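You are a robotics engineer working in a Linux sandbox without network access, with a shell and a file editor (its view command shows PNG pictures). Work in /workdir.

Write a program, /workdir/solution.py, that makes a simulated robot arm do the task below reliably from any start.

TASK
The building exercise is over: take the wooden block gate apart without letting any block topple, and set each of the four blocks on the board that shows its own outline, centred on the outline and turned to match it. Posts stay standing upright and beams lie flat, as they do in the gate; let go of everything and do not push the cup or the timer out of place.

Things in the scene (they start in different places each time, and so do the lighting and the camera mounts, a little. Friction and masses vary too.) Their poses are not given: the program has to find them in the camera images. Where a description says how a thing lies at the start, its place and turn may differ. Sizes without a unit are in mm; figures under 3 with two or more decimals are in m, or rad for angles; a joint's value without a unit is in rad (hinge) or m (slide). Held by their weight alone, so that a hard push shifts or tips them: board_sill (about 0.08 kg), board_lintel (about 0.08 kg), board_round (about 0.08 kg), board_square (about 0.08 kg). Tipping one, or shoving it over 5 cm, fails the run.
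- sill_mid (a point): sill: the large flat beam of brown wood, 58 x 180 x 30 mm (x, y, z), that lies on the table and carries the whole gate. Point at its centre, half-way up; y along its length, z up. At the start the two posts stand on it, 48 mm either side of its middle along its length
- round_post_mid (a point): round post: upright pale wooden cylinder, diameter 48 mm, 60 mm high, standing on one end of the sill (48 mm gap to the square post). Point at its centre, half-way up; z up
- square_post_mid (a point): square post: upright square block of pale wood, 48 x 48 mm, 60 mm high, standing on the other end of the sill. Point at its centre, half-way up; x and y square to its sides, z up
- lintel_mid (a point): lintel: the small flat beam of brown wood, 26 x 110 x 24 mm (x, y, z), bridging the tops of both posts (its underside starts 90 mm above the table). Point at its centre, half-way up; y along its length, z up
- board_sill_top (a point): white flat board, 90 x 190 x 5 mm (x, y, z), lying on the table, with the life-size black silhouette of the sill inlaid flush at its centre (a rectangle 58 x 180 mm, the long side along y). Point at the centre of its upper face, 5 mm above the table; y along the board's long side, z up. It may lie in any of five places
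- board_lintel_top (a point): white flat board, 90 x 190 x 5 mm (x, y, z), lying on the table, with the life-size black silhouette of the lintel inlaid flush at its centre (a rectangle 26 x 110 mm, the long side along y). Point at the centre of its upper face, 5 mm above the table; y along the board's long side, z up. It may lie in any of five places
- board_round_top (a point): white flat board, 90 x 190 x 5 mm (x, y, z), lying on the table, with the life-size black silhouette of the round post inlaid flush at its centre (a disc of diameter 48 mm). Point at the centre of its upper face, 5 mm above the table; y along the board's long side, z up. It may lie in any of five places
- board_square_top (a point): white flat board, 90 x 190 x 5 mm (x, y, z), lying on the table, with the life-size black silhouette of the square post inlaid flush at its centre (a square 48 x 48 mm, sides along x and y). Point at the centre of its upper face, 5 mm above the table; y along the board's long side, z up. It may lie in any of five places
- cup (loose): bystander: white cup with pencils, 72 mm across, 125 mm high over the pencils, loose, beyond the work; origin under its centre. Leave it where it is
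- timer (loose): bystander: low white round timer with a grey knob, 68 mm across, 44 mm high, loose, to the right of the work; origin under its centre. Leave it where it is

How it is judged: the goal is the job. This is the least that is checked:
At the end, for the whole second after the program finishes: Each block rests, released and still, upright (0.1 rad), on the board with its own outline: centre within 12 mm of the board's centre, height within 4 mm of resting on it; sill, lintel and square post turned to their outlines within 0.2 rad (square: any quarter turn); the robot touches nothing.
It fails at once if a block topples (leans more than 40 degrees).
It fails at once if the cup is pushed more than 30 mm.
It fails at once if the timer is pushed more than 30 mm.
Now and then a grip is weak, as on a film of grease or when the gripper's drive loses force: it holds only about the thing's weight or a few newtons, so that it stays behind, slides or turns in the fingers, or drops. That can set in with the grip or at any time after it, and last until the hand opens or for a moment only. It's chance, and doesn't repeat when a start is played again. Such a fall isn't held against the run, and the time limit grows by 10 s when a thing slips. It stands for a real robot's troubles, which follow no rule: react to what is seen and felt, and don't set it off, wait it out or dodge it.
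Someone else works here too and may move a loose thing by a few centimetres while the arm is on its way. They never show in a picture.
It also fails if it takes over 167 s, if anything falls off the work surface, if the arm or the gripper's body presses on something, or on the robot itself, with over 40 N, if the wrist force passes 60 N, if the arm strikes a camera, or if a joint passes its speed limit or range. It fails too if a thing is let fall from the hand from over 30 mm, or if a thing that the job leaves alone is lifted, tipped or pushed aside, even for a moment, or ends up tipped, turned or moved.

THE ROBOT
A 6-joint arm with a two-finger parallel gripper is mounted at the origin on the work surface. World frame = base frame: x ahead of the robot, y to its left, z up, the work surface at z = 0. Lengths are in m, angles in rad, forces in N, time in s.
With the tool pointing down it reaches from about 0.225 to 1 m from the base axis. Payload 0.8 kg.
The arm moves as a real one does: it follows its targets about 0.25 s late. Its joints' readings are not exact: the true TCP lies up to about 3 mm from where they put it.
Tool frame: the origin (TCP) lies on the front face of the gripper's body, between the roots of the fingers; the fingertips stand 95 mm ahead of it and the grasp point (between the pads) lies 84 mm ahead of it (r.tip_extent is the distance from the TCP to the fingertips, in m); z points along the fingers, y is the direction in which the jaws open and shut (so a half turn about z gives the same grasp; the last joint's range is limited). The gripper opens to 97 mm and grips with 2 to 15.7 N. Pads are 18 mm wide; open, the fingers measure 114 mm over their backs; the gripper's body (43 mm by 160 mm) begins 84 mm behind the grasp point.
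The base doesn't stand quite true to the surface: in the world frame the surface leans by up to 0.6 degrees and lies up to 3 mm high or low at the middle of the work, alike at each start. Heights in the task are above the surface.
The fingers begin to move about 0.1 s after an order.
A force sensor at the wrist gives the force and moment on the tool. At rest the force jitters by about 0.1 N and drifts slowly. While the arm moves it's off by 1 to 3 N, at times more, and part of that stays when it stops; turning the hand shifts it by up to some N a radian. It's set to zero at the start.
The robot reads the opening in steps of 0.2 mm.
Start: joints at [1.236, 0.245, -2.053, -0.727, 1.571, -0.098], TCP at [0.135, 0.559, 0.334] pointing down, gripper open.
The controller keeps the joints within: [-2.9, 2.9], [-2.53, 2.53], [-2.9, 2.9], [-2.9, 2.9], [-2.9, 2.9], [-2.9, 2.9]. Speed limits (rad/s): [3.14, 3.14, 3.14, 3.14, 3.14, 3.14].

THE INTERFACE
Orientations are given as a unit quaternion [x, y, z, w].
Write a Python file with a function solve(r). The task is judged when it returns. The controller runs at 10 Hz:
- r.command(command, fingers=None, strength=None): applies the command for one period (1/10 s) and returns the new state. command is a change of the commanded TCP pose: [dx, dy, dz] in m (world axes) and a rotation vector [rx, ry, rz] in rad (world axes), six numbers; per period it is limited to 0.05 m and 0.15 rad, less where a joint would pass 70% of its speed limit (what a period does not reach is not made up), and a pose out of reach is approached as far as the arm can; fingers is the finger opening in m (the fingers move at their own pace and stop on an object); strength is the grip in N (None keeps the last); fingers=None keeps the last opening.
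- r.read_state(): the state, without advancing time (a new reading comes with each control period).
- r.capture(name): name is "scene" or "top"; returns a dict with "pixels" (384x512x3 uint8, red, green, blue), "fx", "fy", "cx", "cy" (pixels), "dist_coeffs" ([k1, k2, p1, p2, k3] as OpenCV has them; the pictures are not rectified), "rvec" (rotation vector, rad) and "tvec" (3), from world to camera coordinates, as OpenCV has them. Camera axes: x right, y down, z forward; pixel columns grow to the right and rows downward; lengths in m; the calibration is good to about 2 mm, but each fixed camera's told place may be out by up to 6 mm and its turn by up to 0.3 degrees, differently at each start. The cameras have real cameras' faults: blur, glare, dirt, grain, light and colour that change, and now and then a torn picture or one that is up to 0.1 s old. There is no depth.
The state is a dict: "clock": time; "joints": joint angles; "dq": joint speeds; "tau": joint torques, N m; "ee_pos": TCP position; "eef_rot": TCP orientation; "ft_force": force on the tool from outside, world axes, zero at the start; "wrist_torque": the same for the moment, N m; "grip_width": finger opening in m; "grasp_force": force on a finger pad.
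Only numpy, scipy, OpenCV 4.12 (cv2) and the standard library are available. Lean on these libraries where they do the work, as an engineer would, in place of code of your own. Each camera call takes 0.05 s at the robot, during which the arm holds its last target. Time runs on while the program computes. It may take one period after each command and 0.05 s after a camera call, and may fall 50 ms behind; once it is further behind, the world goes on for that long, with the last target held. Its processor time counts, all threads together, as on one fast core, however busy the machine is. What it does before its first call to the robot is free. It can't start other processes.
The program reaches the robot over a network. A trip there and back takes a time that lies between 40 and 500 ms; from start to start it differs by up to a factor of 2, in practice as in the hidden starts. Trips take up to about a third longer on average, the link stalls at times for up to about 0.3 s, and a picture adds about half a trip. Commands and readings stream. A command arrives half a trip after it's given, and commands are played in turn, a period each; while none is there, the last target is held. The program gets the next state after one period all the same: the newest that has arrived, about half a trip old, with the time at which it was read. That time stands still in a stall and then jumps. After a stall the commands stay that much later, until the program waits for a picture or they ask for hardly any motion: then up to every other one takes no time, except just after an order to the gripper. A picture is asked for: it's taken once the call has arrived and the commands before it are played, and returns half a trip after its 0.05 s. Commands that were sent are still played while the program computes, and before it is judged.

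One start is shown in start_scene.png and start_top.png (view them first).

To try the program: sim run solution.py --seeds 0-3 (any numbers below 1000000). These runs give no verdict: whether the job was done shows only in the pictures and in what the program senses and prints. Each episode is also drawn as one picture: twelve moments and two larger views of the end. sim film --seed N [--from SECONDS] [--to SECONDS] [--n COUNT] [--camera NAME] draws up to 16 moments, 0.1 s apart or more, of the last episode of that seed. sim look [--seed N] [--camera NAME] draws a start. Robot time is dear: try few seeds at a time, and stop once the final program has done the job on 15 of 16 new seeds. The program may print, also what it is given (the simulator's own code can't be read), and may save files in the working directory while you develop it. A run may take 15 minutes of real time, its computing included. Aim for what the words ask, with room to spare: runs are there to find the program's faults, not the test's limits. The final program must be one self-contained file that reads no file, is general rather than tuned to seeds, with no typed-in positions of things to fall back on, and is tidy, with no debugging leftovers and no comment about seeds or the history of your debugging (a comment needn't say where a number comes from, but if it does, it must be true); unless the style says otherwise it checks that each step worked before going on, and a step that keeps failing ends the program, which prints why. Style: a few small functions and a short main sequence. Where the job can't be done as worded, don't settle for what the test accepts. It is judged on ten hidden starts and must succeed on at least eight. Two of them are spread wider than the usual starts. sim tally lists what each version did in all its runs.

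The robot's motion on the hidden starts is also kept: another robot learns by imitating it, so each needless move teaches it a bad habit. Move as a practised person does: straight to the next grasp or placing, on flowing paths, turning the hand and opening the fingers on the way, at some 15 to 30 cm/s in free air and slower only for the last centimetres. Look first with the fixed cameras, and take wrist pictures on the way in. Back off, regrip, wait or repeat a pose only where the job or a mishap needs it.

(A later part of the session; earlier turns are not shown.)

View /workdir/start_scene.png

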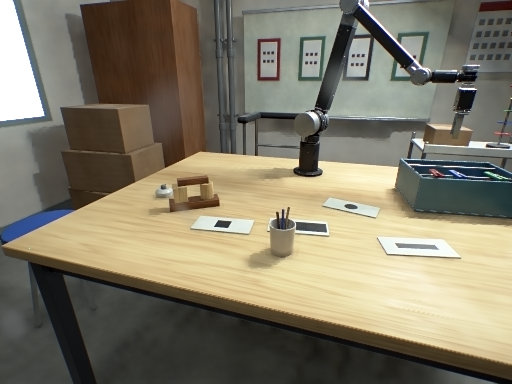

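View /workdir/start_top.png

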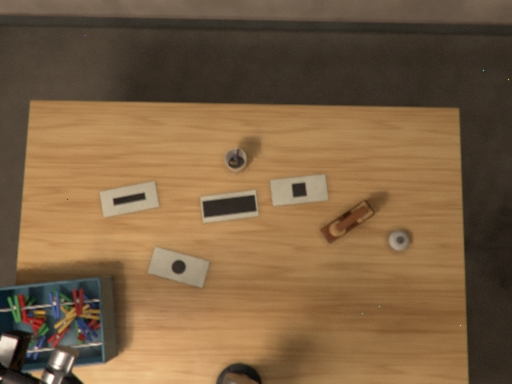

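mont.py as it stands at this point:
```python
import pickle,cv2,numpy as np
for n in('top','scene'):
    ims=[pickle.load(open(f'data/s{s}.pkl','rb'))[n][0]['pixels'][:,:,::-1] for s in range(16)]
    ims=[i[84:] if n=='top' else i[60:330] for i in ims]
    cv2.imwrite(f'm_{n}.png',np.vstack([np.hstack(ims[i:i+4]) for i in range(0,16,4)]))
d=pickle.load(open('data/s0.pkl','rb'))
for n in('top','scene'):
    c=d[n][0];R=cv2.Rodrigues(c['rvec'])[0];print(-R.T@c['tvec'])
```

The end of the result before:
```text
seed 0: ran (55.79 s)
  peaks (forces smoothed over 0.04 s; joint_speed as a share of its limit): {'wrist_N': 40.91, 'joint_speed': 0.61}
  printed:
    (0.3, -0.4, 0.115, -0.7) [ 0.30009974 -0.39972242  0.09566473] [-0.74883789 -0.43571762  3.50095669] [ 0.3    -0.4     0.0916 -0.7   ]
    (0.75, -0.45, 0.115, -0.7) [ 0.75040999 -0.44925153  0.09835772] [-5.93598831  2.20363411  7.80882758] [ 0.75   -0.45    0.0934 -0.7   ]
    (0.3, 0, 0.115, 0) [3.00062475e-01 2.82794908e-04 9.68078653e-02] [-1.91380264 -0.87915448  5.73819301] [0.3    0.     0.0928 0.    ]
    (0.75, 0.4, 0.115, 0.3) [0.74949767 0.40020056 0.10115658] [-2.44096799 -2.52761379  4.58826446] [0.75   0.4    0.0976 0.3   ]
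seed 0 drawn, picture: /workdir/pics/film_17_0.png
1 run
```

```bash
cd /workdir; cat > a1.py <<'E'
import pickle,cv2,numpy as np
np.set_printoptions(precision=4,suppress=True,linewidth=200)
log,pics=pickle.load(open('data/exp1.pkl','rb'))
for i,(c,s) in enumerate(log):
    if i<32 or c[2]<.104 or s['ee_pos'][2]<.104 or i>len(log)-32: print(i,round(s['clock'],2),c,s['ee_pos'],np.round(s['ft_force'],1),round(s['grip_width'],4),round(s['grasp_force'],1))
T=[];S=[]
for p in pics:
  for n,L in(('top',T),('scene',S)):
    c=p[n];u=cv2.projectPoints(p['s']['ee_pos'][None],c['rvec'],c['tvec'],np.array([[c['fx'],0,c['cx']],[0,c['fy'],c['cy']],[0,0,1]]),c['dist_coeffs'])[0][0,0]
    im=cv2.getRectSubPix(c['pixels'][:,:,::-1].copy(),(100,100),tuple(u))
    im=cv2.resize(im,None,fx=4,fy=4,interpolation=cv2.INTER_CUBIC);cv2.circle(im,(200,200),2,(0,255,0),-1);L.append(im)
cv2.imwrite('z.png',np.vstack([np.hstack(T[:5]),np.hstack(S[:5]),np.hstack(T[5:]),np.hstack(S[5:])]))
E
python3 a1.py
```

View /workdir/z.png

View /workdir/pics/film_17_0.png

```text
0 0.68 [0.1375 0.5571 0.3326 1.3301] [0.1348 0.5586 0.3332] [-0.  -0.2  0.1] 0.0967 0.0
1 0.76 [0.145  0.5528 0.3311 1.3191] [0.1348 0.5586 0.3331] [-0.   0.   0.1] 0.0967 0.0
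2 0.84 [0.157  0.546  0.3287 1.3016] [0.1348 0.5586 0.3331] [ 0.1 -0.1 -0.1] 0.0967 0.0
3 0.97 [0.1728 0.537  0.3255 1.2785] [0.1348 0.5587 0.3331] [-0.  0. -0.] 0.0967 0.0
4 1.08 [0.1919 0.5261 0.3217 1.2506] [0.1377 0.5582 0.3335] [-0.7  0.4 -0. ] 0.0967 0.0
5 1.17 [0.2137 0.5136 0.3174 1.2187] [0.1437 0.5567 0.3335] [-0.3  0.6  0. ] 0.0967 0.0
6 1.27 [0.2377 0.4999 0.3125 1.1836] [0.1552 0.5498 0.33  ] [-0.8  0.2  0.1] 0.0967 0.0
7 1.35 [0.2634 0.4852 0.3074 1.146 ] [0.1657 0.5431 0.3275] [-0.7  0.5 -1. ] 0.0967 0.0
8 1.45 [0.2901 0.4699 0.302  1.1069] [0.1827 0.5332 0.3243] [-0.4 -0.6 -0.3] 0.0967 0.0
9 1.55 [0.3174 0.4543 0.2966 1.067 ] [0.2026 0.522  0.3206] [-0.3  0.8 -0.1] 0.0967 0.0
10 1.68 [0.3447 0.4387 0.2911 1.0271] [0.2328 0.5047 0.3165] [-0.5  0.1 -0.3] 0.0967 0.0
11 1.78 [0.3715 0.4234 0.2858 0.988 ] [0.2573 0.4905 0.3142] [-0.9  0.4 -0. ] 0.0967 0.0
12 1.85 [0.3971 0.4088 0.2806 0.9505] [0.2728 0.4816 0.3117] [ 0.7 -0.1 -0.4] 0.0967 0.0
13 1.98 [0.4211 0.3951 0.2758 0.9153] [0.3051 0.4632 0.3055] [ 0.1 -0.2 -0.2] 0.0967 0.0
14 2.07 [0.4429 0.3826 0.2714 0.8834] [0.3264 0.4507 0.3008] [ 0.2 -0.4 -0.5] 0.0967 0.0
15 2.15 [0.462  0.3717 0.2676 0.8555] [0.3473 0.4371 0.2949] [-0.4  0.8 -0.3] 0.0967 0.0
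16 2.27 [0.4778 0.3627 0.2644 0.8324] [0.3779 0.4171 0.2862] [0.5 0.4 0.2] 0.0967 0.0
17 2.37 [0.4898 0.3558 0.262  0.815 ] [0.4005 0.4042 0.2818] [-0.2 -0.1 -0.6] 0.0967 0.0
18 2.48 [0.4974 0.3515 0.2605 0.8039] [0.4253 0.39   0.2769] [-0.   0.1 -0.4] 0.0967 0.0
19 2.55 [0.5  0.35 0.26 0.8 ] [0.4408 0.381  0.2738] [ 0.6 -0.2 -0.2] 0.0967 0.0
20 2.67 [0.5  0.35 0.26 0.8 ] [0.4632 0.368  0.2692] [ 0.6  0.1 -0.4] 0.0967 0.0
21 2.75 [0.5  0.35 0.26 0.8 ] [0.4747 0.3621 0.2669] [ 0.8  0.2 -0.7] 0.0967 0.0
22 2.83 [0.5  0.35 0.26 0.8 ] [0.4851 0.3571 0.2646] [ 0.9  0.2 -0.3] 0.0967 0.0
23 2.98 [0.5  0.35 0.26 0.8 ] [0.4955 0.3521 0.2618] [ 0.5 -0.3 -0.2] 0.0967 0.0
24 3.05 [0.5  0.35 0.26 0.8 ] [0.4975 0.3512 0.2613] [ 1.  -0.3 -0.3] 0.0967 0.0
25 3.18 [0.5  0.35 0.26 0.8 ] [0.4991 0.3506 0.261 ] [ 0.5 -0.4 -0.4] 0.0967 0.0
26 3.96 [0.5008 0.3458 0.26   0.813 ] [0.5001 0.3503 0.2607] [ 0.2 -0.2 -0.1] 0.0967 0.0
27 4.04 [0.5032 0.3341 0.26   0.8491] [0.5001 0.3503 0.2608] [ 0.2 -0.  -0.2] 0.0967 0.0
28 4.16 [0.5068 0.3162 0.26   0.9041] [0.5001 0.3502 0.2608] [ 0.1 -0.3 -0.2] 0.0967 0.0
29 4.25 [0.5113 0.2936 0.26   0.9738] [0.5007 0.3494 0.2608] [ 0.6 -0.2  0.2] 0.0967 0.0
30 4.36 [0.5165 0.2675 0.26   1.0541] [0.5036 0.3457 0.2612] [ 0.3  0.2 -0.5] 0.0967 0.0
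31 4.43 [0.5221 0.2394 0.26   1.1407] [0.506  0.3397 0.2601] [ 0.2  0.7 -0.2] 0.0967 0.0
164 21.22 [ 0.3    -0.4     0.1036 -0.7   ] [ 0.2998 -0.3992  0.1069] [ 0.8 -1.7  0.4] 0.0499 0.0
165 21.33 [ 0.3   -0.4    0.103 -0.7  ] [ 0.2998 -0.3992  0.1062] [ 0.6 -1.3  0.2] 0.0499 0.0
166 21.43 [ 0.3    -0.4     0.1024 -0.7   ] [ 0.2997 -0.3991  0.1056] [ 0.6 -1.3 -0. ] 0.0499 0.0
167 21.51 [ 0.3    -0.4     0.1018 -0.7   ] [ 0.2997 -0.3991  0.1051] [ 0.4 -1.1 -0.3] 0.0499 0.0
168 21.62 [ 0.3    -0.4     0.1012 -0.7   ] [ 0.2997 -0.3991  0.1044] [ 0.7 -1.6 -0.4] 0.0499 0.0
169 21.69 [ 0.3    -0.4     0.1006 -0.7   ] [ 0.2997 -0.399   0.104 ] [ 0.5 -1.4 -0.2] 0.0499 0.0
170 21.82 [ 0.3 -0.4  0.1 -0.7] [ 0.2996 -0.3989  0.1031] [ 1.  -1.4 -0.1] 0.0499 0.0
171 21.93 [ 0.3    -0.4     0.0994 -0.7   ] [ 0.2996 -0.3989  0.1025] [ 0.7 -1.4  0.3] 0.0499 0.0
172 22.02 [ 0.3    -0.4     0.0988 -0.7   ] [ 0.2996 -0.3988  0.102 ] [ 0.6 -1.5 -0.1] 0.0499 0.0
173 22.08 [ 0.3    -0.4     0.0982 -0.7   ] [ 0.2996 -0.3989  0.1016] [ 0.5 -1.4  0.1] 0.0499 0.0
174 22.15 [ 0.3    -0.4     0.0976 -0.7   ] [ 0.2998 -0.3993  0.1013] [ 0.5 -1.5 -0.2] 0.0499 0.0
175 22.15 [ 0.3   -0.4    0.097 -0.7  ] [ 0.2998 -0.3993  0.1013] [ 0.5 -1.5 -0.2] 0.0499 0.0
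176 22.4 [ 0.3    -0.4     0.0964 -0.7   ] [ 0.3    -0.3997  0.1   ] [ 0.5 -1.2 -0. ] 0.0499 0.0
177 22.52 [ 0.3    -0.4     0.0958 -0.7   ] [ 0.3    -0.3997  0.0994] [ 0.6 -1.1  0. ] 0.0499 0.0
178 22.63 [ 0.3    -0.4     0.0952 -0.7   ] [ 0.3001 -0.3997  0.099 ] [ 0.6 -1.7 -0.2] 0.0499 0.0
179 22.73 [ 0.3    -0.4     0.0946 -0.7   ] [ 0.3001 -0.3997  0.0986] [ 0.6 -1.5 -0.2] 0.0499 0.0
180 22.83 [ 0.3   -0.4    0.094 -0.7  ] [ 0.3001 -0.3997  0.098 ] [ 0.8 -1.2  0. ] 0.0499 0.0
181 22.93 [ 0.3    -0.4     0.0934 -0.7   ] [ 0.3001 -0.3997  0.0974] [ 0.5 -1.1 -0.1] 0.0499 0.0
182 23.03 [ 0.3    -0.4     0.0928 -0.7   ] [ 0.3001 -0.3997  0.0968] [ 0.4 -1.9  0.2] 0.0499 0.0
183 23.12 [ 0.3    -0.4     0.0922 -0.7   ] [ 0.3001 -0.3997  0.0962] [ 0.4 -1.9  0.3] 0.0499 0.0
184 23.23 [ 0.3    -0.4     0.0916 -0.7   ] [ 0.3001 -0.3997  0.0957] [-0.7 -0.4  3.5] 0.0499 1.7
185 23.31 [ 0.3    -0.4     0.0974 -0.7   ] [ 0.3001 -0.3997  0.0956] [-4.5  4.1 11.6] 0.0499 5.8
186 23.43 [ 0.3    -0.4     0.1129 -0.7   ] [ 0.3001 -0.3997  0.0955] [-8.9  9.1 21.2] 0.0499 10.6
187 23.53 [ 0.3    -0.4     0.1353 -0.7   ] [ 0.3001 -0.3997  0.0955] [-12.2  13.2  28.7] 0.0499 14.4
188 23.63 [ 0.3    -0.4     0.1618 -0.7   ] [ 0.3001 -0.3997  0.0954] [-14.8  15.8  35.6] 0.0499 17.9
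189 23.73 [ 0.3    -0.4     0.1898 -0.7   ] [ 0.3001 -0.3996  0.0955] [-14.   14.6  33.8] 0.0499 16.9
190 23.81 [ 0.3    -0.4     0.2163 -0.7   ] [ 0.3    -0.3997  0.0958] [ 1.4 -2.6 -0.2] 0.0499 0.0
248 30.37 [ 0.75   -0.45    0.1036 -0.7   ] [ 0.7502 -0.449   0.1072] [ 0.8 -1.6 -0.1] 0.0499 0.0
249 30.44 [ 0.75  -0.45   0.103 -0.7  ] [ 0.7501 -0.449   0.1067] [ 1.  -1.8  0. ] 0.0499 0.0
250 30.57 [ 0.75   -0.45    0.1024 -0.7   ] [ 0.7501 -0.449   0.106 ] [ 0.7 -1.9  0. ] 0.0499 0.0
251 30.65 [ 0.75   -0.45    0.1018 -0.7   ] [ 0.7501 -0.449   0.1054] [ 0.7 -1.6 -0. ] 0.0499 0.0
252 30.73 [ 0.75   -0.45    0.1012 -0.7   ] [ 0.7501 -0.449   0.1049] [ 0.5 -1.5  0.3] 0.0499 0.0
253 30.86 [ 0.75   -0.45    0.1006 -0.7   ] [ 0.75   -0.449   0.1041] [ 0.6 -1.5  0.3] 0.0499 0.0
254 30.96 [ 0.75 -0.45  0.1  -0.7 ] [ 0.75   -0.449   0.1035] [ 0.3 -1.8  0.5] 0.0499 0.0
255 31.04 [ 0.75   -0.45    0.0994 -0.7   ] [ 0.75   -0.4489  0.1029] [ 0.7 -1.9 -0.1] 0.0499 0.0
256 31.17 [ 0.75   -0.45    0.0988 -0.7   ] [ 0.75   -0.4489  0.1022] [ 0.7 -1.7  0.1] 0.0499 0.0
257 31.24 [ 0.75   -0.45    0.0982 -0.7   ] [ 0.7499 -0.4489  0.1017] [ 0.9 -1.5 -0.3] 0.0499 0.0
258 31.35 [ 0.75   -0.45    0.0976 -0.7   ] [ 0.7499 -0.4489  0.101 ] [ 0.8 -1.7 -0.1] 0.0499 0.0
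259 31.47 [ 0.75  -0.45   0.097 -0.7  ] [ 0.7499 -0.4488  0.1002] [ 0.4 -1.4  0. ] 0.0499 0.0
260 31.55 [ 0.75   -0.45    0.0964 -0.7   ] [ 0.7498 -0.4488  0.0997] [ 0.5 -1.7  0.2] 0.0499 0.0
261 31.65 [ 0.75   -0.45    0.0958 -0.7   ] [ 0.7498 -0.4488  0.099 ] [ 0.5 -1.7  0.2] 0.0499 0.0
262 31.76 [ 0.75   -0.45    0.0952 -0.7   ] [ 0.7498 -0.4488  0.0985] [-1.3 -0.5  1.7] 0.0499 0.8
263 31.82 [ 0.75   -0.45    0.0946 -0.7   ] [ 0.7501 -0.449   0.0985] [ 0.7 -1.6  0.4] 0.0499 0.0
264 31.82 [ 0.75  -0.45   0.094 -0.7  ] [ 0.7501 -0.449   0.0985] [ 0.7 -1.6  0.4] 0.0499 0.0
265 32.06 [ 0.75   -0.45    0.0934 -0.7   ] [ 0.7504 -0.4493  0.0984] [-5.9  2.2  7.8] 0.0499 3.7
266 32.14 [ 0.75   -0.45    0.0991 -0.7   ] [ 0.7504 -0.4492  0.0983] [-7.6  2.9  9.7] 0.0499 4.8
267 32.27 [ 0.75   -0.45    0.1144 -0.7   ] [ 0.7504 -0.4492  0.0983] [-8.7  3.5 10.1] 0.0499 5.0
268 32.32 [ 0.75   -0.45    0.1366 -0.7   ] [ 0.7505 -0.4492  0.0983] [-11.2   4.9  14.2] 0.0499 7.1
269 32.46 [ 0.75   -0.45    0.1629 -0.7   ] [ 0.7505 -0.4492  0.0983] [-14.1   6.6  17. ] 0.0499 8.5
270 32.57 [ 0.75   -0.45    0.1905 -0.7   ] [ 0.7505 -0.4493  0.0983] [-14.6   6.8  17.5] 0.0499 8.7
271 32.67 [ 0.75   -0.45    0.2168 -0.7   ] [ 0.7505 -0.4492  0.0983] [-6.6  2.6 10.1] 0.0499 5.2
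272 32.72 [ 0.75  -0.45   0.239 -0.7  ] [ 0.7501 -0.4492  0.0988] [ 0.6 -1.6 -0.3] 0.0499 0.0
336 39.86 [0.3    0.     0.1036 0.    ] [0.2989 0.0005 0.1076] [ 0.6 -0.4  0.3] 0.0499 0.0
337 39.95 [0.3   0.    0.103 0.   ] [0.2995 0.0004 0.1069] [ 0.9 -0.6 -0.1] 0.0499 0.0
338 40.01 [0.3    0.     0.1024 0.    ] [0.2997 0.0003 0.1065] [ 0.9 -0.8 -0.3] 0.0499 0.0
339 40.15 [0.3    0.     0.1018 0.    ] [0.2999 0.0003 0.1056] [ 0.6 -0.8 -0.3] 0.0499 0.0
340 40.25 [0.3    0.     0.1012 0.    ] [0.3    0.0003 0.105 ] [ 0.7 -1.1 -0.1] 0.0499 0.0
341 40.33 [0.3    0.     0.1006 0.    ] [0.3    0.0003 0.1046] [ 0.8 -0.9 -0.2] 0.0499 0.0
342 40.42 [0.3 0.  0.1 0. ] [0.3001 0.0003 0.104 ] [ 0.6 -0.6  0.1] 0.0499 0.0
343 40.56 [0.3    0.     0.0994 0.    ] [0.3001 0.0003 0.1032] [ 0.9 -0.6  0.1] 0.0499 0.0
344 40.65 [0.3    0.     0.0988 0.    ] [0.3001 0.0003 0.1026] [ 0.8 -0.5  0.4] 0.0499 0.0
345 40.75 [0.3    0.     0.0982 0.    ] [0.3001 0.0003 0.102 ] [ 0.6 -0.7  0.2] 0.0499 0.0
346 40.84 [0.3    0.     0.0976 0.    ] [0.3001 0.0003 0.1015] [ 0.4 -0.5  0.1] 0.0499 0.0
347 40.95 [0.3   0.    0.097 0.   ] [0.3001 0.0003 0.1008] [ 0.2 -0.7  0.1] 0.0499 0.0
348 41.06 [0.3    0.     0.0964 0.    ] [0.3001 0.0003 0.1002] [ 0.5 -0.7 -0. ] 0.0499 0.0
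349 41.14 [0.3    0.     0.0958 0.    ] [0.3001 0.0003 0.0997] [ 0.7 -0.7  0.1] 0.0499 0.0
350 41.25 [0.3    0.     0.0952 0.    ] [0.3001 0.0003 0.099 ] [ 0.9 -0.8 -0.3] 0.0499 0.0
351 41.36 [0.3    0.     0.0946 0.    ] [0.3001 0.0003 0.0984] [ 1.  -0.8 -0.3] 0.0499 0.0
352 41.46 [0.3   0.    0.094 0.   ] [0.3001 0.0003 0.0978] [ 1.1 -0.8 -0.4] 0.0499 0.0
353 41.52 [0.3    0.     0.0934 0.    ] [0.3001 0.0003 0.0974] [ 0.7 -0.7 -0.2] 0.0499 0.0
354 41.65 [0.3    0.     0.0928 0.    ] [0.3001 0.0003 0.0968] [-1.9 -0.9  5.7] 0.0499 3.0
355 41.73 [0.3    0.     0.0985 0.    ] [0.3    0.0003 0.0967] [-6.9 -1.1 16. ] 0.0499 8.1
356 41.85 [0.3    0.     0.1139 0.    ] [0.2999 0.0003 0.0967] [-10.4  -1.5  24.4] 0.0499 12.3
357 41.95 [0.3    0.     0.1361 0.    ] [0.2998 0.0004 0.0967] [-10.6  -2.3  29.7] 0.0499 14.9
358 42.03 [0.3    0.     0.1625 0.    ] [0.2996 0.0004 0.0967] [-10.6  -2.5  33.2] 0.0499 16.7
359 42.15 [0.3    0.     0.1903 0.    ] [0.2997 0.0003 0.0967] [-1.5 -2.7 21.8] 0.0499 11.1
360 42.26 [0.3    0.     0.2167 0.    ] [0.2995 0.0004 0.1001] [ 0.7 -0.8 -0.5] 0.0499 0.0
424 49.38 [0.75   0.4    0.1036 0.3   ] [0.7497 0.4003 0.1067] [ 1.  -0.5  0.1] 0.0499 0.0
425 49.44 [0.75  0.4   0.103 0.3  ] [0.7497 0.4003 0.1063] [ 0.8 -0.6  0.1] 0.0499 0.0
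426 49.58 [0.75   0.4    0.1024 0.3   ] [0.7496 0.4003 0.1054] [ 0.7 -0.5 -0.2] 0.0499 0.0
427 49.66 [0.75   0.4    0.1018 0.3   ] [0.7496 0.4003 0.105 ] [ 0.9 -0.5 -0.4] 0.0499 0.0
428 49.77 [0.75   0.4    0.1012 0.3   ] [0.7496 0.4003 0.1042] [ 0.6 -0.8  0.2] 0.0499 0.0
429 49.88 [0.75   0.4    0.1006 0.3   ] [0.7496 0.4002 0.1035] [ 0.8 -0.9  0. ] 0.0499 0.0
430 49.98 [0.75 0.4  0.1  0.3 ] [0.7495 0.4002 0.1029] [ 0.7 -0.6  0.2] 0.0499 0.0
431 50.09 [0.75   0.4    0.0994 0.3   ] [0.7495 0.4002 0.1022] [ 1.2 -0.4 -0.2] 0.0499 0.0
432 50.17 [0.75   0.4    0.0988 0.3   ] [0.7495 0.4002 0.1018] [ 0.9 -0.3 -0.2] 0.0499 0.0
433 50.26 [0.75   0.4    0.0982 0.3   ] [0.7495 0.4002 0.1012] [ 0.7 -0.5  0.5] 0.0499 0.3
434 50.38 [0.75   0.4    0.0976 0.3   ] [0.7495 0.4002 0.1012] [-2.4 -2.5  4.6] 0.0499 2.3
435 50.48 [0.75   0.4    0.1032 0.3   ] [0.7495 0.4002 0.1011] [-5.5 -4.3  8. ] 0.0499 4.0
436 50.58 [0.75   0.4    0.1181 0.3   ] [0.7495 0.4002 0.1011] [-7.9 -5.6 10.6] 0.0499 5.4
437 50.69 [0.75   0.4    0.1397 0.3   ] [0.7495 0.4003 0.1011] [-10.4  -7.1  13.4] 0.0499 6.8
438 50.73 [0.75   0.4    0.1653 0.3   ] [0.7495 0.4002 0.101 ] [-10.8  -7.2  13.7] 0.0499 6.9
439 50.85 [0.75   0.4    0.1923 0.3   ] [0.7495 0.4002 0.1011] [-10.7  -7.3  13.8] 0.0499 6.9
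440 50.97 [0.75   0.4    0.2179 0.3   ] [0.7488 0.3999 0.1033] [ 0.6 -0.4 -1.3] 0.0499 0.0
443 51.27 [0.75 0.4  0.26 0.3 ] [0.7493 0.4001 0.1606] [ 0.9 -0.6  0.3] 0.0499 0.0
444 51.39 [0.75 0.4  0.26 0.3 ] [0.7498 0.4003 0.1899] [ 0.8 -0.5  0.1] 0.0499 0.0
445 51.47 [0.75 0.4  0.26 0.3 ] [0.7499 0.4004 0.2083] [ 1.1 -0.1  0.6] 0.0499 0.0
446 51.59 [0.75 0.4  0.26 0.3 ] [0.7501 0.4005 0.2347] [ 1.6 -0.2  0.3] 0.0499 0.0
447 51.68 [0.75 0.4  0.26 0.3 ] [0.7501 0.4005 0.2481] [ 0.3 -0.3  0.6] 0.049 0.0
448 51.78 [0.75 0.4  0.26 0.3 ] [0.7501 0.4005 0.2557] [ 0.8 -0.4  0.3] 0.0374 0.0
449 51.88 [0.75 0.4  0.26 0.3 ] [0.7499 0.4004 0.258 ] [ 0.4 -0.5 -0.3] 0.0231 0.0
450 51.98 [0.75 0.4  0.26 0.3 ] [0.7498 0.4003 0.2587] [ 0.3 -0.6 -0.3] 0.0084 0.0
451 52.08 [0.75 0.4  0.26 0.3 ] [0.7498 0.4004 0.2593] [ 0.4 -0.6 -0.4] 0.001 0.0
452 52.17 [0.75 0.4  0.26 0.3 ] [0.7499 0.4004 0.2598] [ 0.5 -0.7 -0.6] 0.0005 0.0
453 52.28 [0.75 0.4  0.26 0.3 ] [0.75   0.4004 0.2602] [ 0.6 -0.8 -0.8] 0.0005 0.0
454 52.39 [0.75 0.4  0.26 0.3 ] [0.75   0.4004 0.2605] [ 0.6 -0.9 -0.6] 0.0005 0.0
455 52.46 [0.75 0.4  0.26 0.3 ] [0.75   0.4004 0.2606] [ 0.6 -0.9 -0.6] 0.0005 0.0
456 52.59 [0.75 0.4  0.26 0.3 ] [0.75   0.4004 0.2607] [ 0.7 -0.9 -0.6] 0.0005 0.0
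457 52.69 [0.75 0.4  0.26 0.3 ] [0.75   0.4004 0.2607] [ 0.8 -0.8 -0.8] 0.0005 0.0
458 52.78 [0.75 0.4  0.26 0.3 ] [0.75   0.4005 0.2607] [ 0.8 -0.8 -0.7] 0.0005 0.0
459 52.89 [0.75 0.4  0.26 0.3 ] [0.75   0.4005 0.2607] [ 0.7 -0.8 -0.5] 0.0005 0.0
460 52.99 [0.75 0.4  0.26 0.3 ] [0.75   0.4004 0.2607] [ 0.8 -0.7 -0.6] 0.0005 0.0
461 53.05 [0.75 0.4  0.26 0.3 ] [0.75   0.4004 0.2608] [ 0.8 -0.9 -0.6] 0.0005 0.0
462 53.18 [0.75 0.4  0.26 0.3 ] [0.75   0.4004 0.2608] [ 0.7 -0.6 -0.6] 0.0086 0.0
463 53.27 [0.75 0.4  0.26 0.3 ] [0.75   0.4004 0.2607] [ 0.7 -0.8 -0.5] 0.0202 0.0
464 53.35 [0.75 0.4  0.26 0.3 ] [0.75   0.4004 0.2608] [ 0.9 -0.7 -0.6] 0.0322 0.0
465 53.48 [0.75 0.4  0.26 0.3 ] [0.75   0.4005 0.2608] [ 0.8 -0.9 -0.5] 0.0519 0.0
466 53.59 [0.75 0.4  0.26 0.3 ] [0.75   0.4004 0.2607] [ 0.8 -0.8 -0.5] 0.0681 0.0
467 53.68 [0.75 0.4  0.26 0.3 ] [0.75   0.4004 0.2607] [ 0.8 -1.  -0.5] 0.0817 0.0
468 53.79 [0.75 0.4  0.26 0.3 ] [0.75   0.4004 0.2607] [ 0.8 -0.7 -0.6] 0.0945 0.0
469 53.88 [0.75 0.4  0.26 0.3 ] [0.75   0.4004 0.2608] [ 0.7 -0.8 -0.6] 0.0962 0.0
470 53.98 [0.75 0.4  0.26 0.3 ] [0.75   0.4004 0.2607] [ 0.6 -0.9 -0.4] 0.0964 0.0
471 54.09 [0.75 0.4  0.26 0.3 ] [0.75   0.4004 0.2607] [ 0.8 -0.8 -0.6] 0.0967 0.0
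472 54.18 [0.75 0.4  0.26 0.3 ] [0.75   0.4004 0.2608] [ 0.7 -0.9 -0.5] 0.0967 0.0
473 54.26 [0.75 0.4  0.26 0.3 ] [0.75   0.4004 0.2608] [ 0.8 -1.  -0.5] 0.0967 0.0
```

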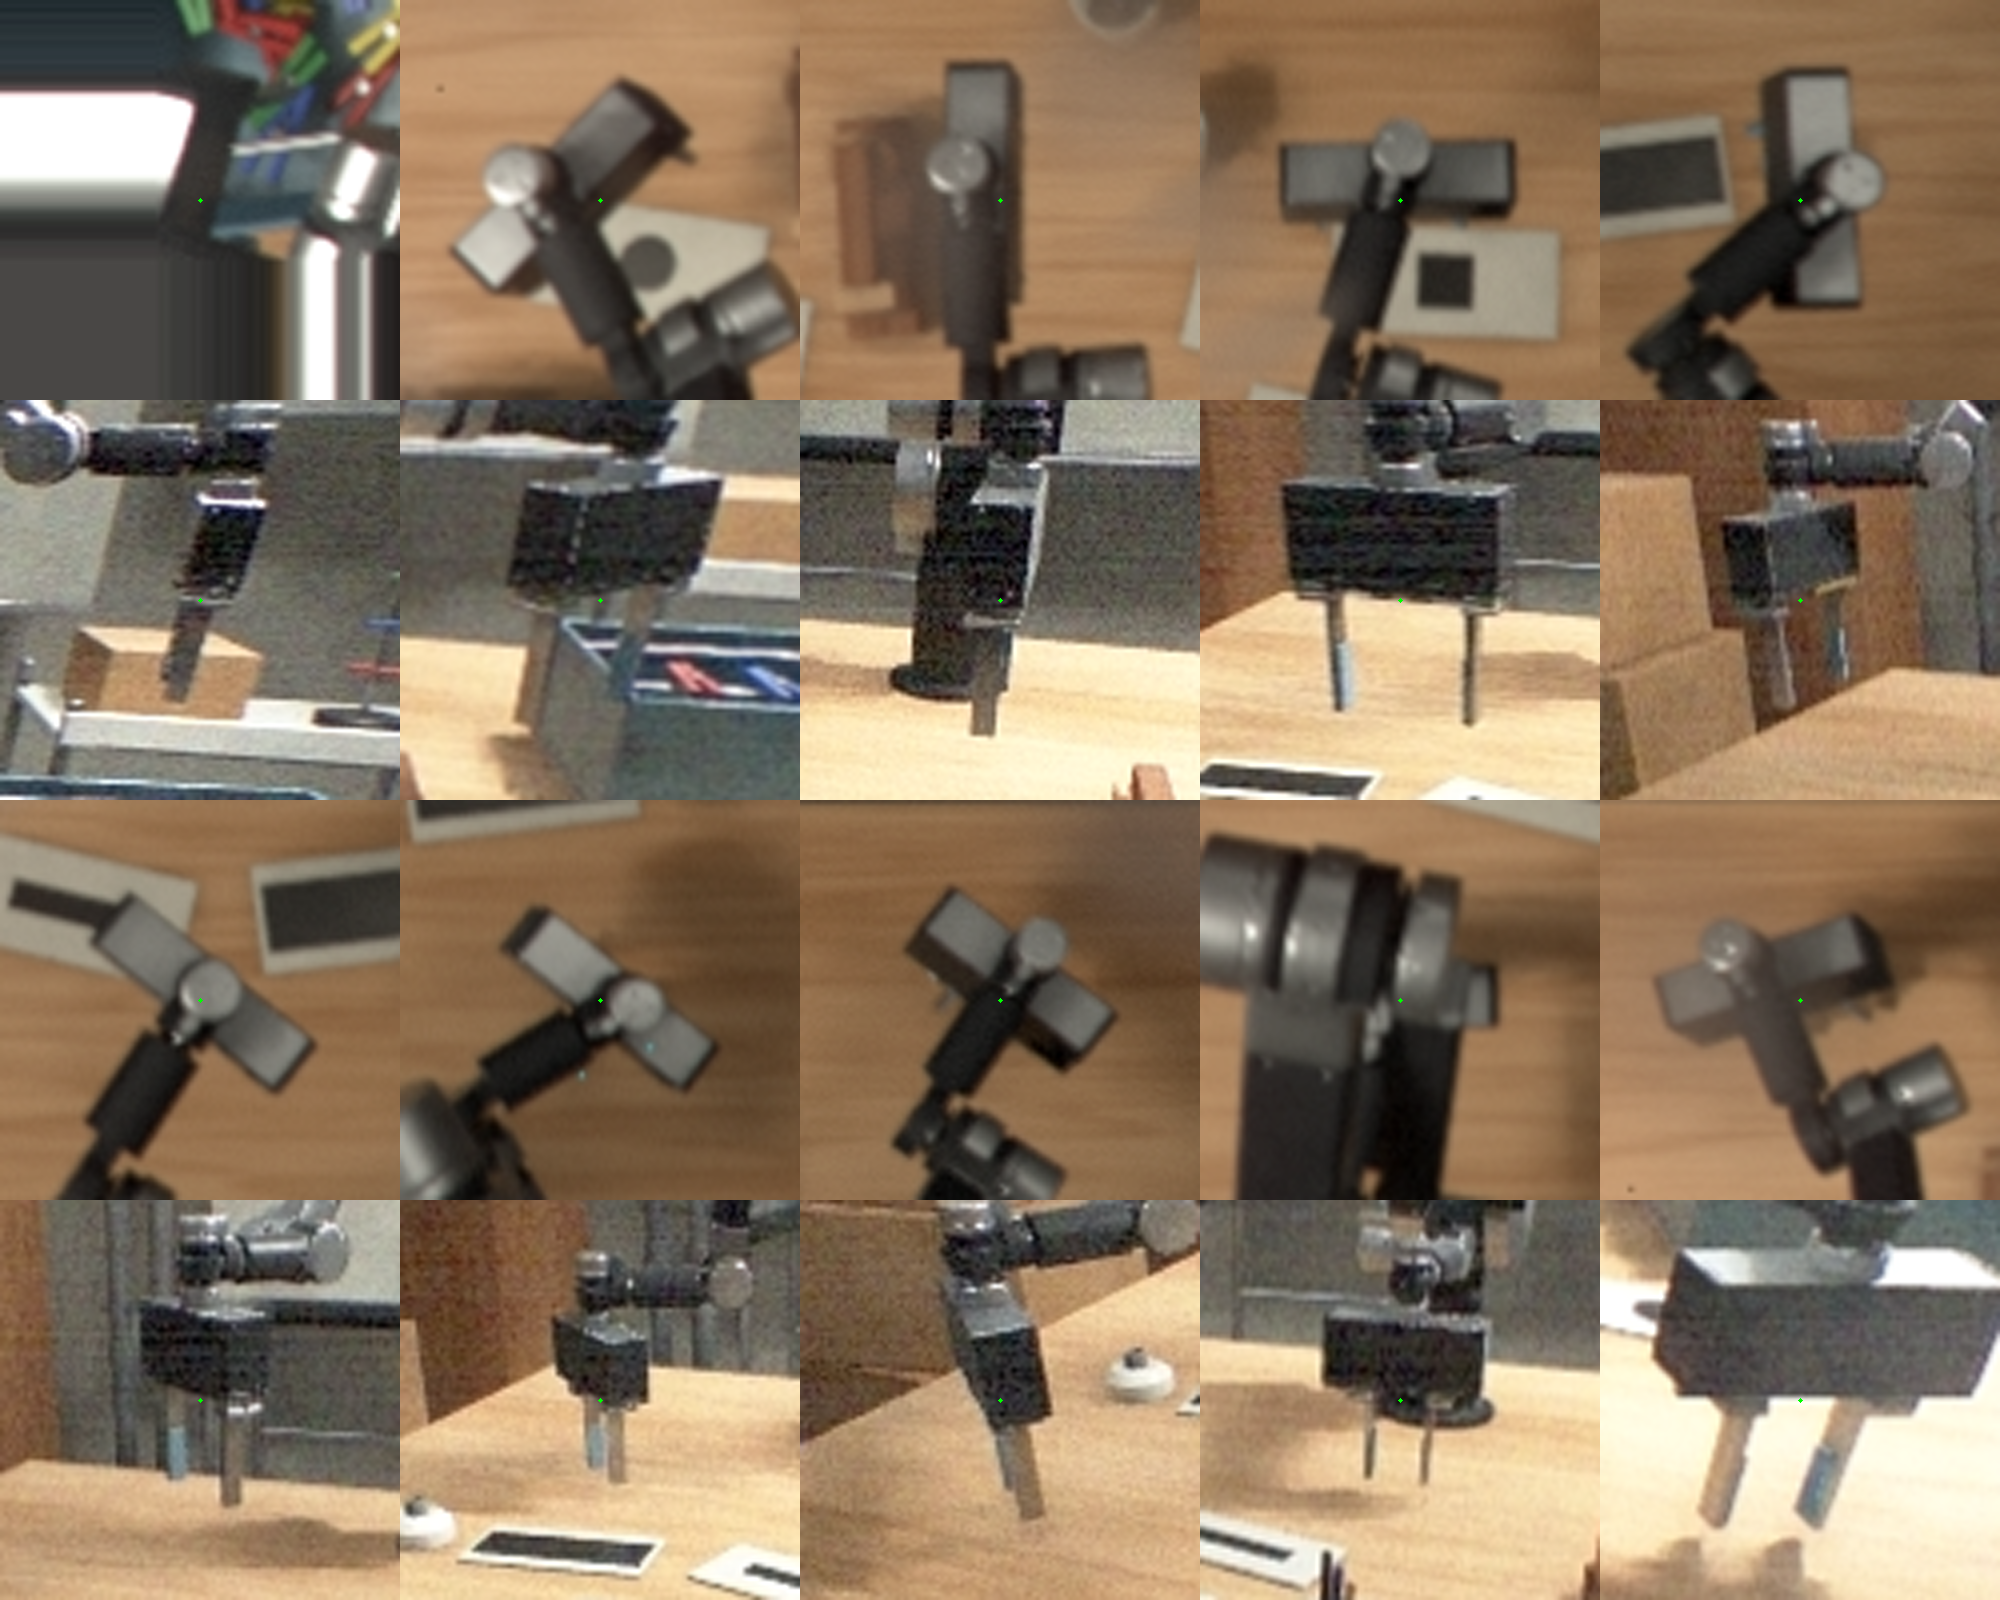

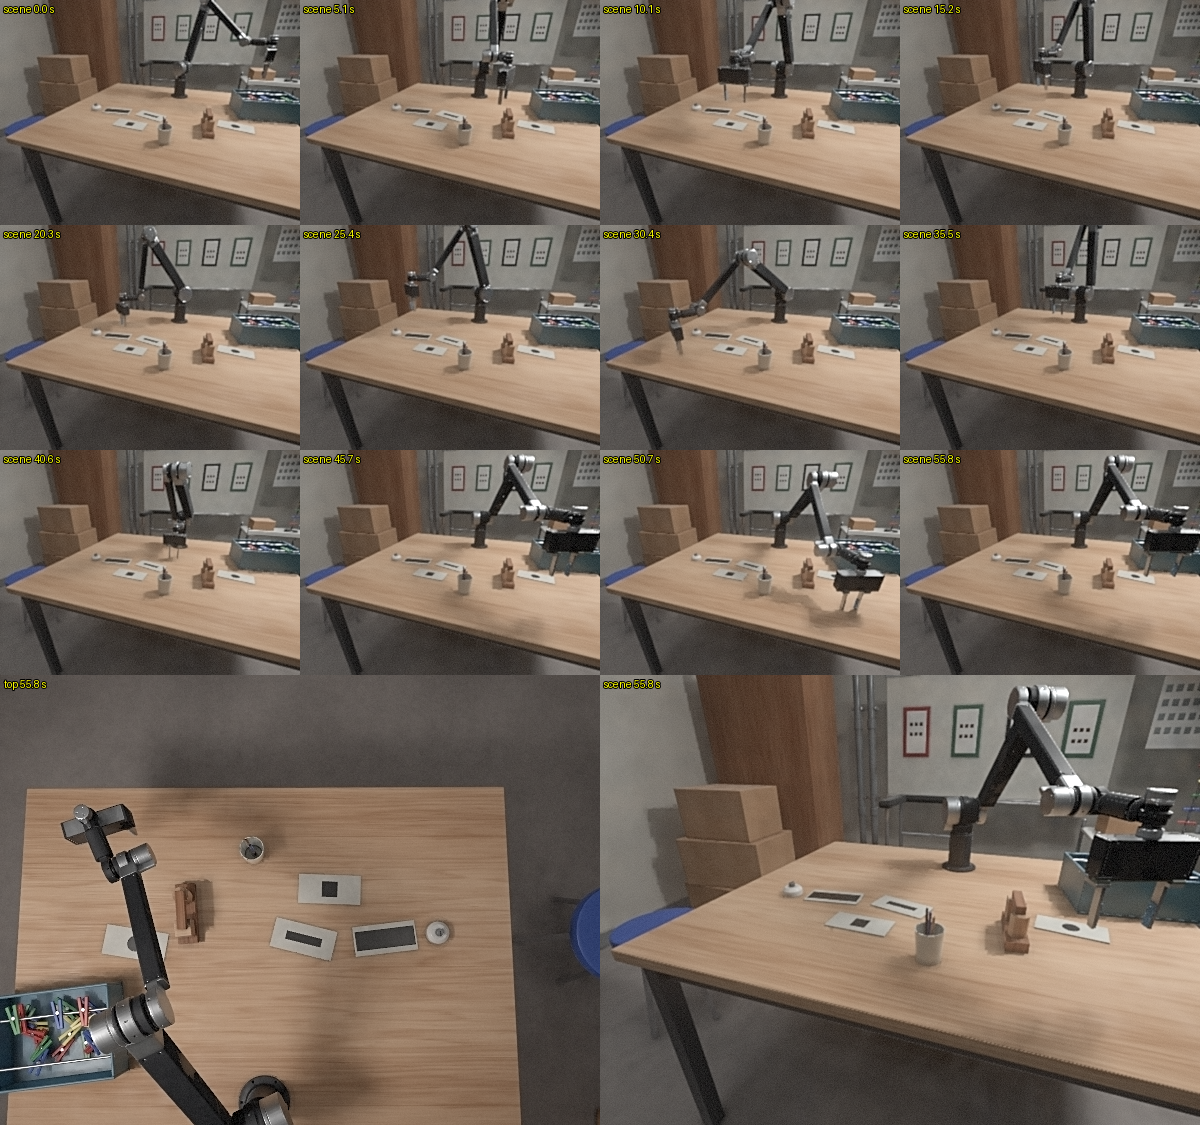

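```bash
cd /workdir; cat > vis.py <<'E'
import cv2
import numpy as np
from scipy.optimize import linear_sum_assignment, minimize
from scipy.spatial.transform import Rotation

cv2.setNumThreads(1)

def box(x, y):
    return np.array([[1, -1], [1, 1], [-1, 1], [-1, -1]]) * [x / 2, y / 2]


def disc(diameter):
    a = np.linspace(0, 2 * np.pi, 20, endpoint=False)
    return np.c_[np.cos(a), np.sin(a)] * diameter / 2

BOARD = 0.005
BLOCKS = {"lintel": (box(0.026, 0.110), 0.024), "round": (disc(0.048), 0.060),
          "square": (box(0.048, 0.048), 0.060), "sill": (box(0.058, 0.180), 0.030)}
SHAPES = {name: [(outline, 0, height)] for name, (outline, height) in BLOCKS.items()}
SHAPES["board"] = [(box(0.09, 0.19), BOARD, BOARD)]
SHAPES.update({"board_" + name: SHAPES["board"] + [(BLOCKS[name][0], BOARD, BOARD)] for name in BLOCKS})
SHAPES["cup"] = [(disc(0.072), 0, 0.082)]
SHAPES["timer"] = [(disc(0.068), 0, 0.020), (disc(0.022), 0.03, 0.044)]
SHAPES["hand"] = [(box(0.043, 0.160), 0, 0.075)]
SURFACE = np.array([0.0068, 0.0031, -0.0006])


def turned(xy, yaw):
    c, s = np.cos(yaw), np.sin(yaw)
    return np.asarray(xy) @ np.array([[c, s], [-s, c]])


def moved(group, shift):
    """The group turned about its first member and shifted by (x, y, z, yaw)."""
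    centre = next(iter(group.values()))[:2]
    return {name: np.r_[centre + turned(p[:2] - centre, shift[3]), p[2:]] + shift for name, p in group.items()}


def prisms(group):
    return [(turned(outline, p[3]) + p[:2], p[2] + low, p[2] + high)
            for name, p in group.items() for outline, low, high in SHAPES[name]]


def lifted(outline, z):
    return np.column_stack([outline, np.full(len(outline), z)])


class View:
    def __init__(self, picture, fix=np.zeros(6)):
        self.K = np.array([[picture["fx"], 0, picture["cx"]], [0, picture["fy"], picture["cy"]], [0, 0, 1]])
        self.told = Rotation.from_rotvec(picture["rvec"]), np.asarray(picture["tvec"])
        self.aim(fix)
        self.pixels = picture["pixels"]
        image = cv2.undistort(picture["pixels"], self.K, np.asarray(picture["dist_coeffs"]))
        image = cv2.log(cv2.GaussianBlur(image.astype(np.float32), (0, 0), 0.7) + 20)
        image = cv2.transform(image, np.array([[0.33, 0.33, 0.33], [2.5, -2.5, 0], [0.6, 0.6, -1.2]]))
        gx, gy = cv2.Sobel(image, -1, 1, 0), cv2.Sobel(image, -1, 0, 1)
        xx, xy, yy = (cv2.transform(g, np.ones((1, 3))) for g in (gx * gx, gx * gy, gy * gy))
        size = np.sqrt(xx + yy) + 1e-6
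        scale = size * (cv2.GaussianBlur(size, (0, 0), 2.5) + 1.5*np.median(size[::4, ::4]))
        self.edges = cv2.merge([(yy - xx) / scale, -2 * xy / scale])

    def aim(self, fix):
        turn, shift = self.told
        self.eye = fix[:3] - turn.inv().apply(shift)
        R = (Rotation.from_rotvec(fix[3:]) * turn).as_matrix()
        lean = np.eye(4)
        lean[2, [0, 1, 3]] = SURFACE
        self.P = self.K @ np.c_[R, -R @ self.eye] @ lean

    def project(self, points):
        h = points @ self.P[:, :3].T + self.P[:, 3]
        return h[:, :2] / h[:, 2:]

    def cover(self, image, prism, margin=0):
        outline, low, high = prism
        corners = self.project(np.vstack([lifted(outline, low), lifted(outline, high)]))
        hull = cv2.convexHull(np.round(corners).astype(np.int32))
        cv2.fillConvexPoly(image, hull, 0)
        if margin: cv2.polylines(image, [hull], True, 0, 2 * margin)

    def outline(self, group, spacing):
        """Points on the group's visible edges, and each one's direction (as a double angle) and weight."""
        free = np.ones(self.edges.shape[:2], np.uint8)
        points, marks = [], []
        for prism in sorted(prisms(group), key=lambda p: (-round(p[2], 2), np.linalg.norm(p[0].mean(0) - self.eye[:2]))):
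            a, low, high = prism
            b = np.roll(a, -1, 0)
            front = ((b - a) * (self.eye[:2] - a)[:, ::-1]) @ [-1, 1] > 0
            prev = np.roll(front, 1)
            tall = np.linalg.norm(np.diff(self.project(np.array([[*a[0], low], [*a[0], high]])), axis=0))
            start = np.vstack([lifted(a, high), lifted(a, low), lifted(a, low)])
            end = np.vstack([lifted(b, high), lifted(b, low), lifted(a, high)])
            u, v = self.project(start), self.project(end)
            d = (v - u) @ [1, 1j]
            k = len(a)
            side = np.abs((d[2 * k:] * d[:k].conj()).imag) / np.abs(d[:k])
            crease = np.minimum(side / 6, 0.5)
            weight = np.r_[np.where(front, crease, 1), front, (front ^ prev) + 0.5 * (front & prev) * (k == 4)]
            count = np.ceil(np.abs(d) / spacing).astype(int) * (weight > 0)
            i = np.repeat(np.arange(3 * k), count)
            along = (np.arange(len(i)) - (np.cumsum(count) - count)[i] + 0.5) / count[i]
            p = start[i] + along[:, None] * (end - start)[i]
            col, row = np.clip(np.round(self.project(p)).astype(int), 0, np.array(free.shape[::-1]) - 1).T
            seen = free[row, col] > 0
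            points.append(p[seen])
            marks.append((d[i] ** 2 / np.abs(d[i]) * weight[i] / count[i])[seen])
            if high > low:
                self.cover(free, prism)
        return np.vstack(points), np.concatenate(marks)

    def match(self, outline, shifts, edges=None):
        """Length of edge (pixels) found under an outline, for each of its shifts."""
        points, marks = outline
        h = (points @ self.P[:, :3].T + self.P[:, 3]).T.astype(np.float32)
        u, v, w = h[:, None, :] + (shifts @ self.P[:, :3].T).T.astype(np.float32)[:, :, None]
        found = cv2.remap(self.edges if edges is None else edges, u / w, v / w, cv2.INTER_LINEAR)
        return found.reshape(len(shifts), -1) @ marks.astype(np.complex64).view(np.float32)


def grid(reach, step):
    x, y = np.meshgrid(*[np.arange(-round(r / step), round(r / step) + 1) * step for r in np.broadcast_to(reach, 2)])
    return np.c_[x.ravel(), y.ravel(), 0 * x.ravel()]


def sweep(views, group, shifts, turns, spacing):
    scores = np.array([sum(v.match(v.outline(moved(group, [0, 0, 0, t]), spacing), shifts) for v in views) for t in turns])
    return scores.max(0), np.c_[shifts, np.asarray(turns)[scores.argmax(0)]]


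def refine(views, group):
    for step in (0.003, 0.0012, 0.0005):
        scores, shifts = sweep(views, group, grid(3 * step, step), np.array([0, -1, 1]) * step * 20, 2)
        group = moved(group, shifts[scores.argmax()])
    return scores.max(), group


def search(views, group, reach, turns, count):
    scores, shifts = sweep(views, group, grid(reach, 0.007), turns, 5)
    found = []
    for _ in range(count):
        best = shifts[scores.argmax()]
        found.append(refine(views, moved(group, best)))
        scores[np.linalg.norm(shifts[:, :2] - best[:2], axis=1) < 0.03] = -np.inf
    return sorted(found, key=lambda f: -f[0])
E
cat > dbg.py <<'E'
import cv2,numpy as np
def crop(v,group,half=40,f=5,centre=None):
    p,m=v.outline(group,1.5);u=v.project(p);c=np.round((u.max(0)+u.min(0))/2 if centre is None else centre)
    im=cv2.getRectSubPix(v.pixels[:,:,::-1].copy(),(2*half+1,2*half+1),tuple(c))
    im=cv2.resize(im,None,fx=f,fy=f,interpolation=cv2.INTER_CUBIC)
    im=cv2.convertScaleAbs(im,alpha=235/np.percentile(im,99.5))
    for q in (u-c+half+.5)*f-.5: cv2.circle(im,tuple(np.round(q).astype(int)),1,(0,255,0),-1)
    return im
def sheet(ims,n,name='z.png'):
    ims=ims+[ims[0]*0]*(-len(ims)%n)
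    cv2.imwrite(name,np.vstack([np.hstack(ims[i:i+n]) for i in range(0,len(ims),n)]))
E
cat > t1.py <<'E'
import pickle,time
from vis import *
from dbg import *
np.set_printoptions(precision=3,suppress=True,linewidth=200)
ims=[]
for s in range(16):
    d=pickle.load(open(f'data/s{s}.pkl','rb'));t=time.time()
    v=View(d['top'][0]);t1=time.time()
    C=np.array([.55,-.05,0,0]);R=(.33,.6)
    g=moved({'sill':np.zeros(4),'round':np.array([0,.048,.03,0]),'square':np.array([0,-.048,.03,0]),'lintel':np.array([0,0,.09,0])},C)
    f=search([v],g,R,np.arange(0,np.pi,.14),5);t2=time.time()
    flip=refine([v],moved(f[0][1],[0,0,0,np.pi]))
    b=search([v],{'board':C},R,np.arange(0,np.pi,.14),10);t3=time.time()
    print(s,np.round([t1-t,t2-t1,t3-t2],2),np.round([x[0] for x in f]),round(flip[0]),np.round([x[0] for x in b]))
    ims.append(crop(v,max(f[0],flip,key=lambda x:x[0])[1]))
sheet(ims,4)
E
OMP_NUM_THREADS=1 python3 t1.py
```

View /workdir/z.png

```text
0 [0.01 0.76 0.24] [271. 233. 199. 192. 188.] 260 [259. 255. 246. 214. 149. 145. 140. 140. 132. 119.]
1 [0.   0.67 0.24] [275. 236. 221. 217. 211.] 288 [247. 241. 237. 206. 141. 140. 133. 133. 123. 118.]
2 [0.   0.67 0.24] [218. 198. 190. 178. 150.] 207 [208. 206. 196. 163. 121. 121. 113. 113. 108. 106.]
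3 [0.01 0.72 0.25] [252. 213. 212. 186. 169.] 227 [226. 216. 212. 174. 131. 130. 129. 120. 120. 113.]
4 [0.   0.68 0.25] [242. 225. 224. 213. 198.] 242 [262. 252. 242. 186. 149. 145. 144. 138. 137. 125.]
5 [0.   0.71 0.26] [282. 238. 209. 208. 183.] 285 [254. 252. 241. 207. 151. 144. 138. 134. 126. 123.]
6 [0.01 0.71 0.25] [238. 189. 184. 181. 152.] 238 [201. 198. 197. 164. 117. 116. 115. 111. 100.  96.]
7 [0.01 0.68 0.24] [283. 253. 237. 228. 212.] 283 [260. 255. 254. 216. 146. 145. 143. 141. 140. 119.]
8 [0.   0.66 0.24] [244. 230. 224. 218. 201.] 237 [238. 235. 234. 190. 156. 142. 136. 125. 115. 112.]
9 [0.   0.64 0.23] [184. 181. 163. 156. 105.] 183 [192. 191. 191. 161. 117. 115. 109. 108. 101. 101.]
10 [0.   0.63 0.23] [233. 229. 217. 214. 181.] 227 [236. 235. 229. 186. 135. 126. 124. 113. 113. 108.]
11 [0.01 0.65 0.23] [236. 235. 229. 210. 197.] 207 [238. 234. 229. 194. 127. 120. 120. 117. 114. 104.]
12 [0.   0.65 0.24] [261. 244. 229. 213. 207.] 253 [256. 256. 251. 205. 151. 147. 144. 128. 121. 116.]
13 [0.   0.67 0.24] [147. 142. 135. 110. 105.] 160 [199. 190. 167. 165. 122. 113. 112. 111. 106.  96.]
14 [0.   0.67 0.24] [229. 212. 209. 203. 150.] 235 [244. 240. 236. 188. 140. 139. 138. 138. 130. 116.]
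15 [0.   0.64 0.23] [244. 231. 209. 194. 176.] 237 [256. 251. 250. 208. 150. 143. 143. 143. 141. 131.]
```

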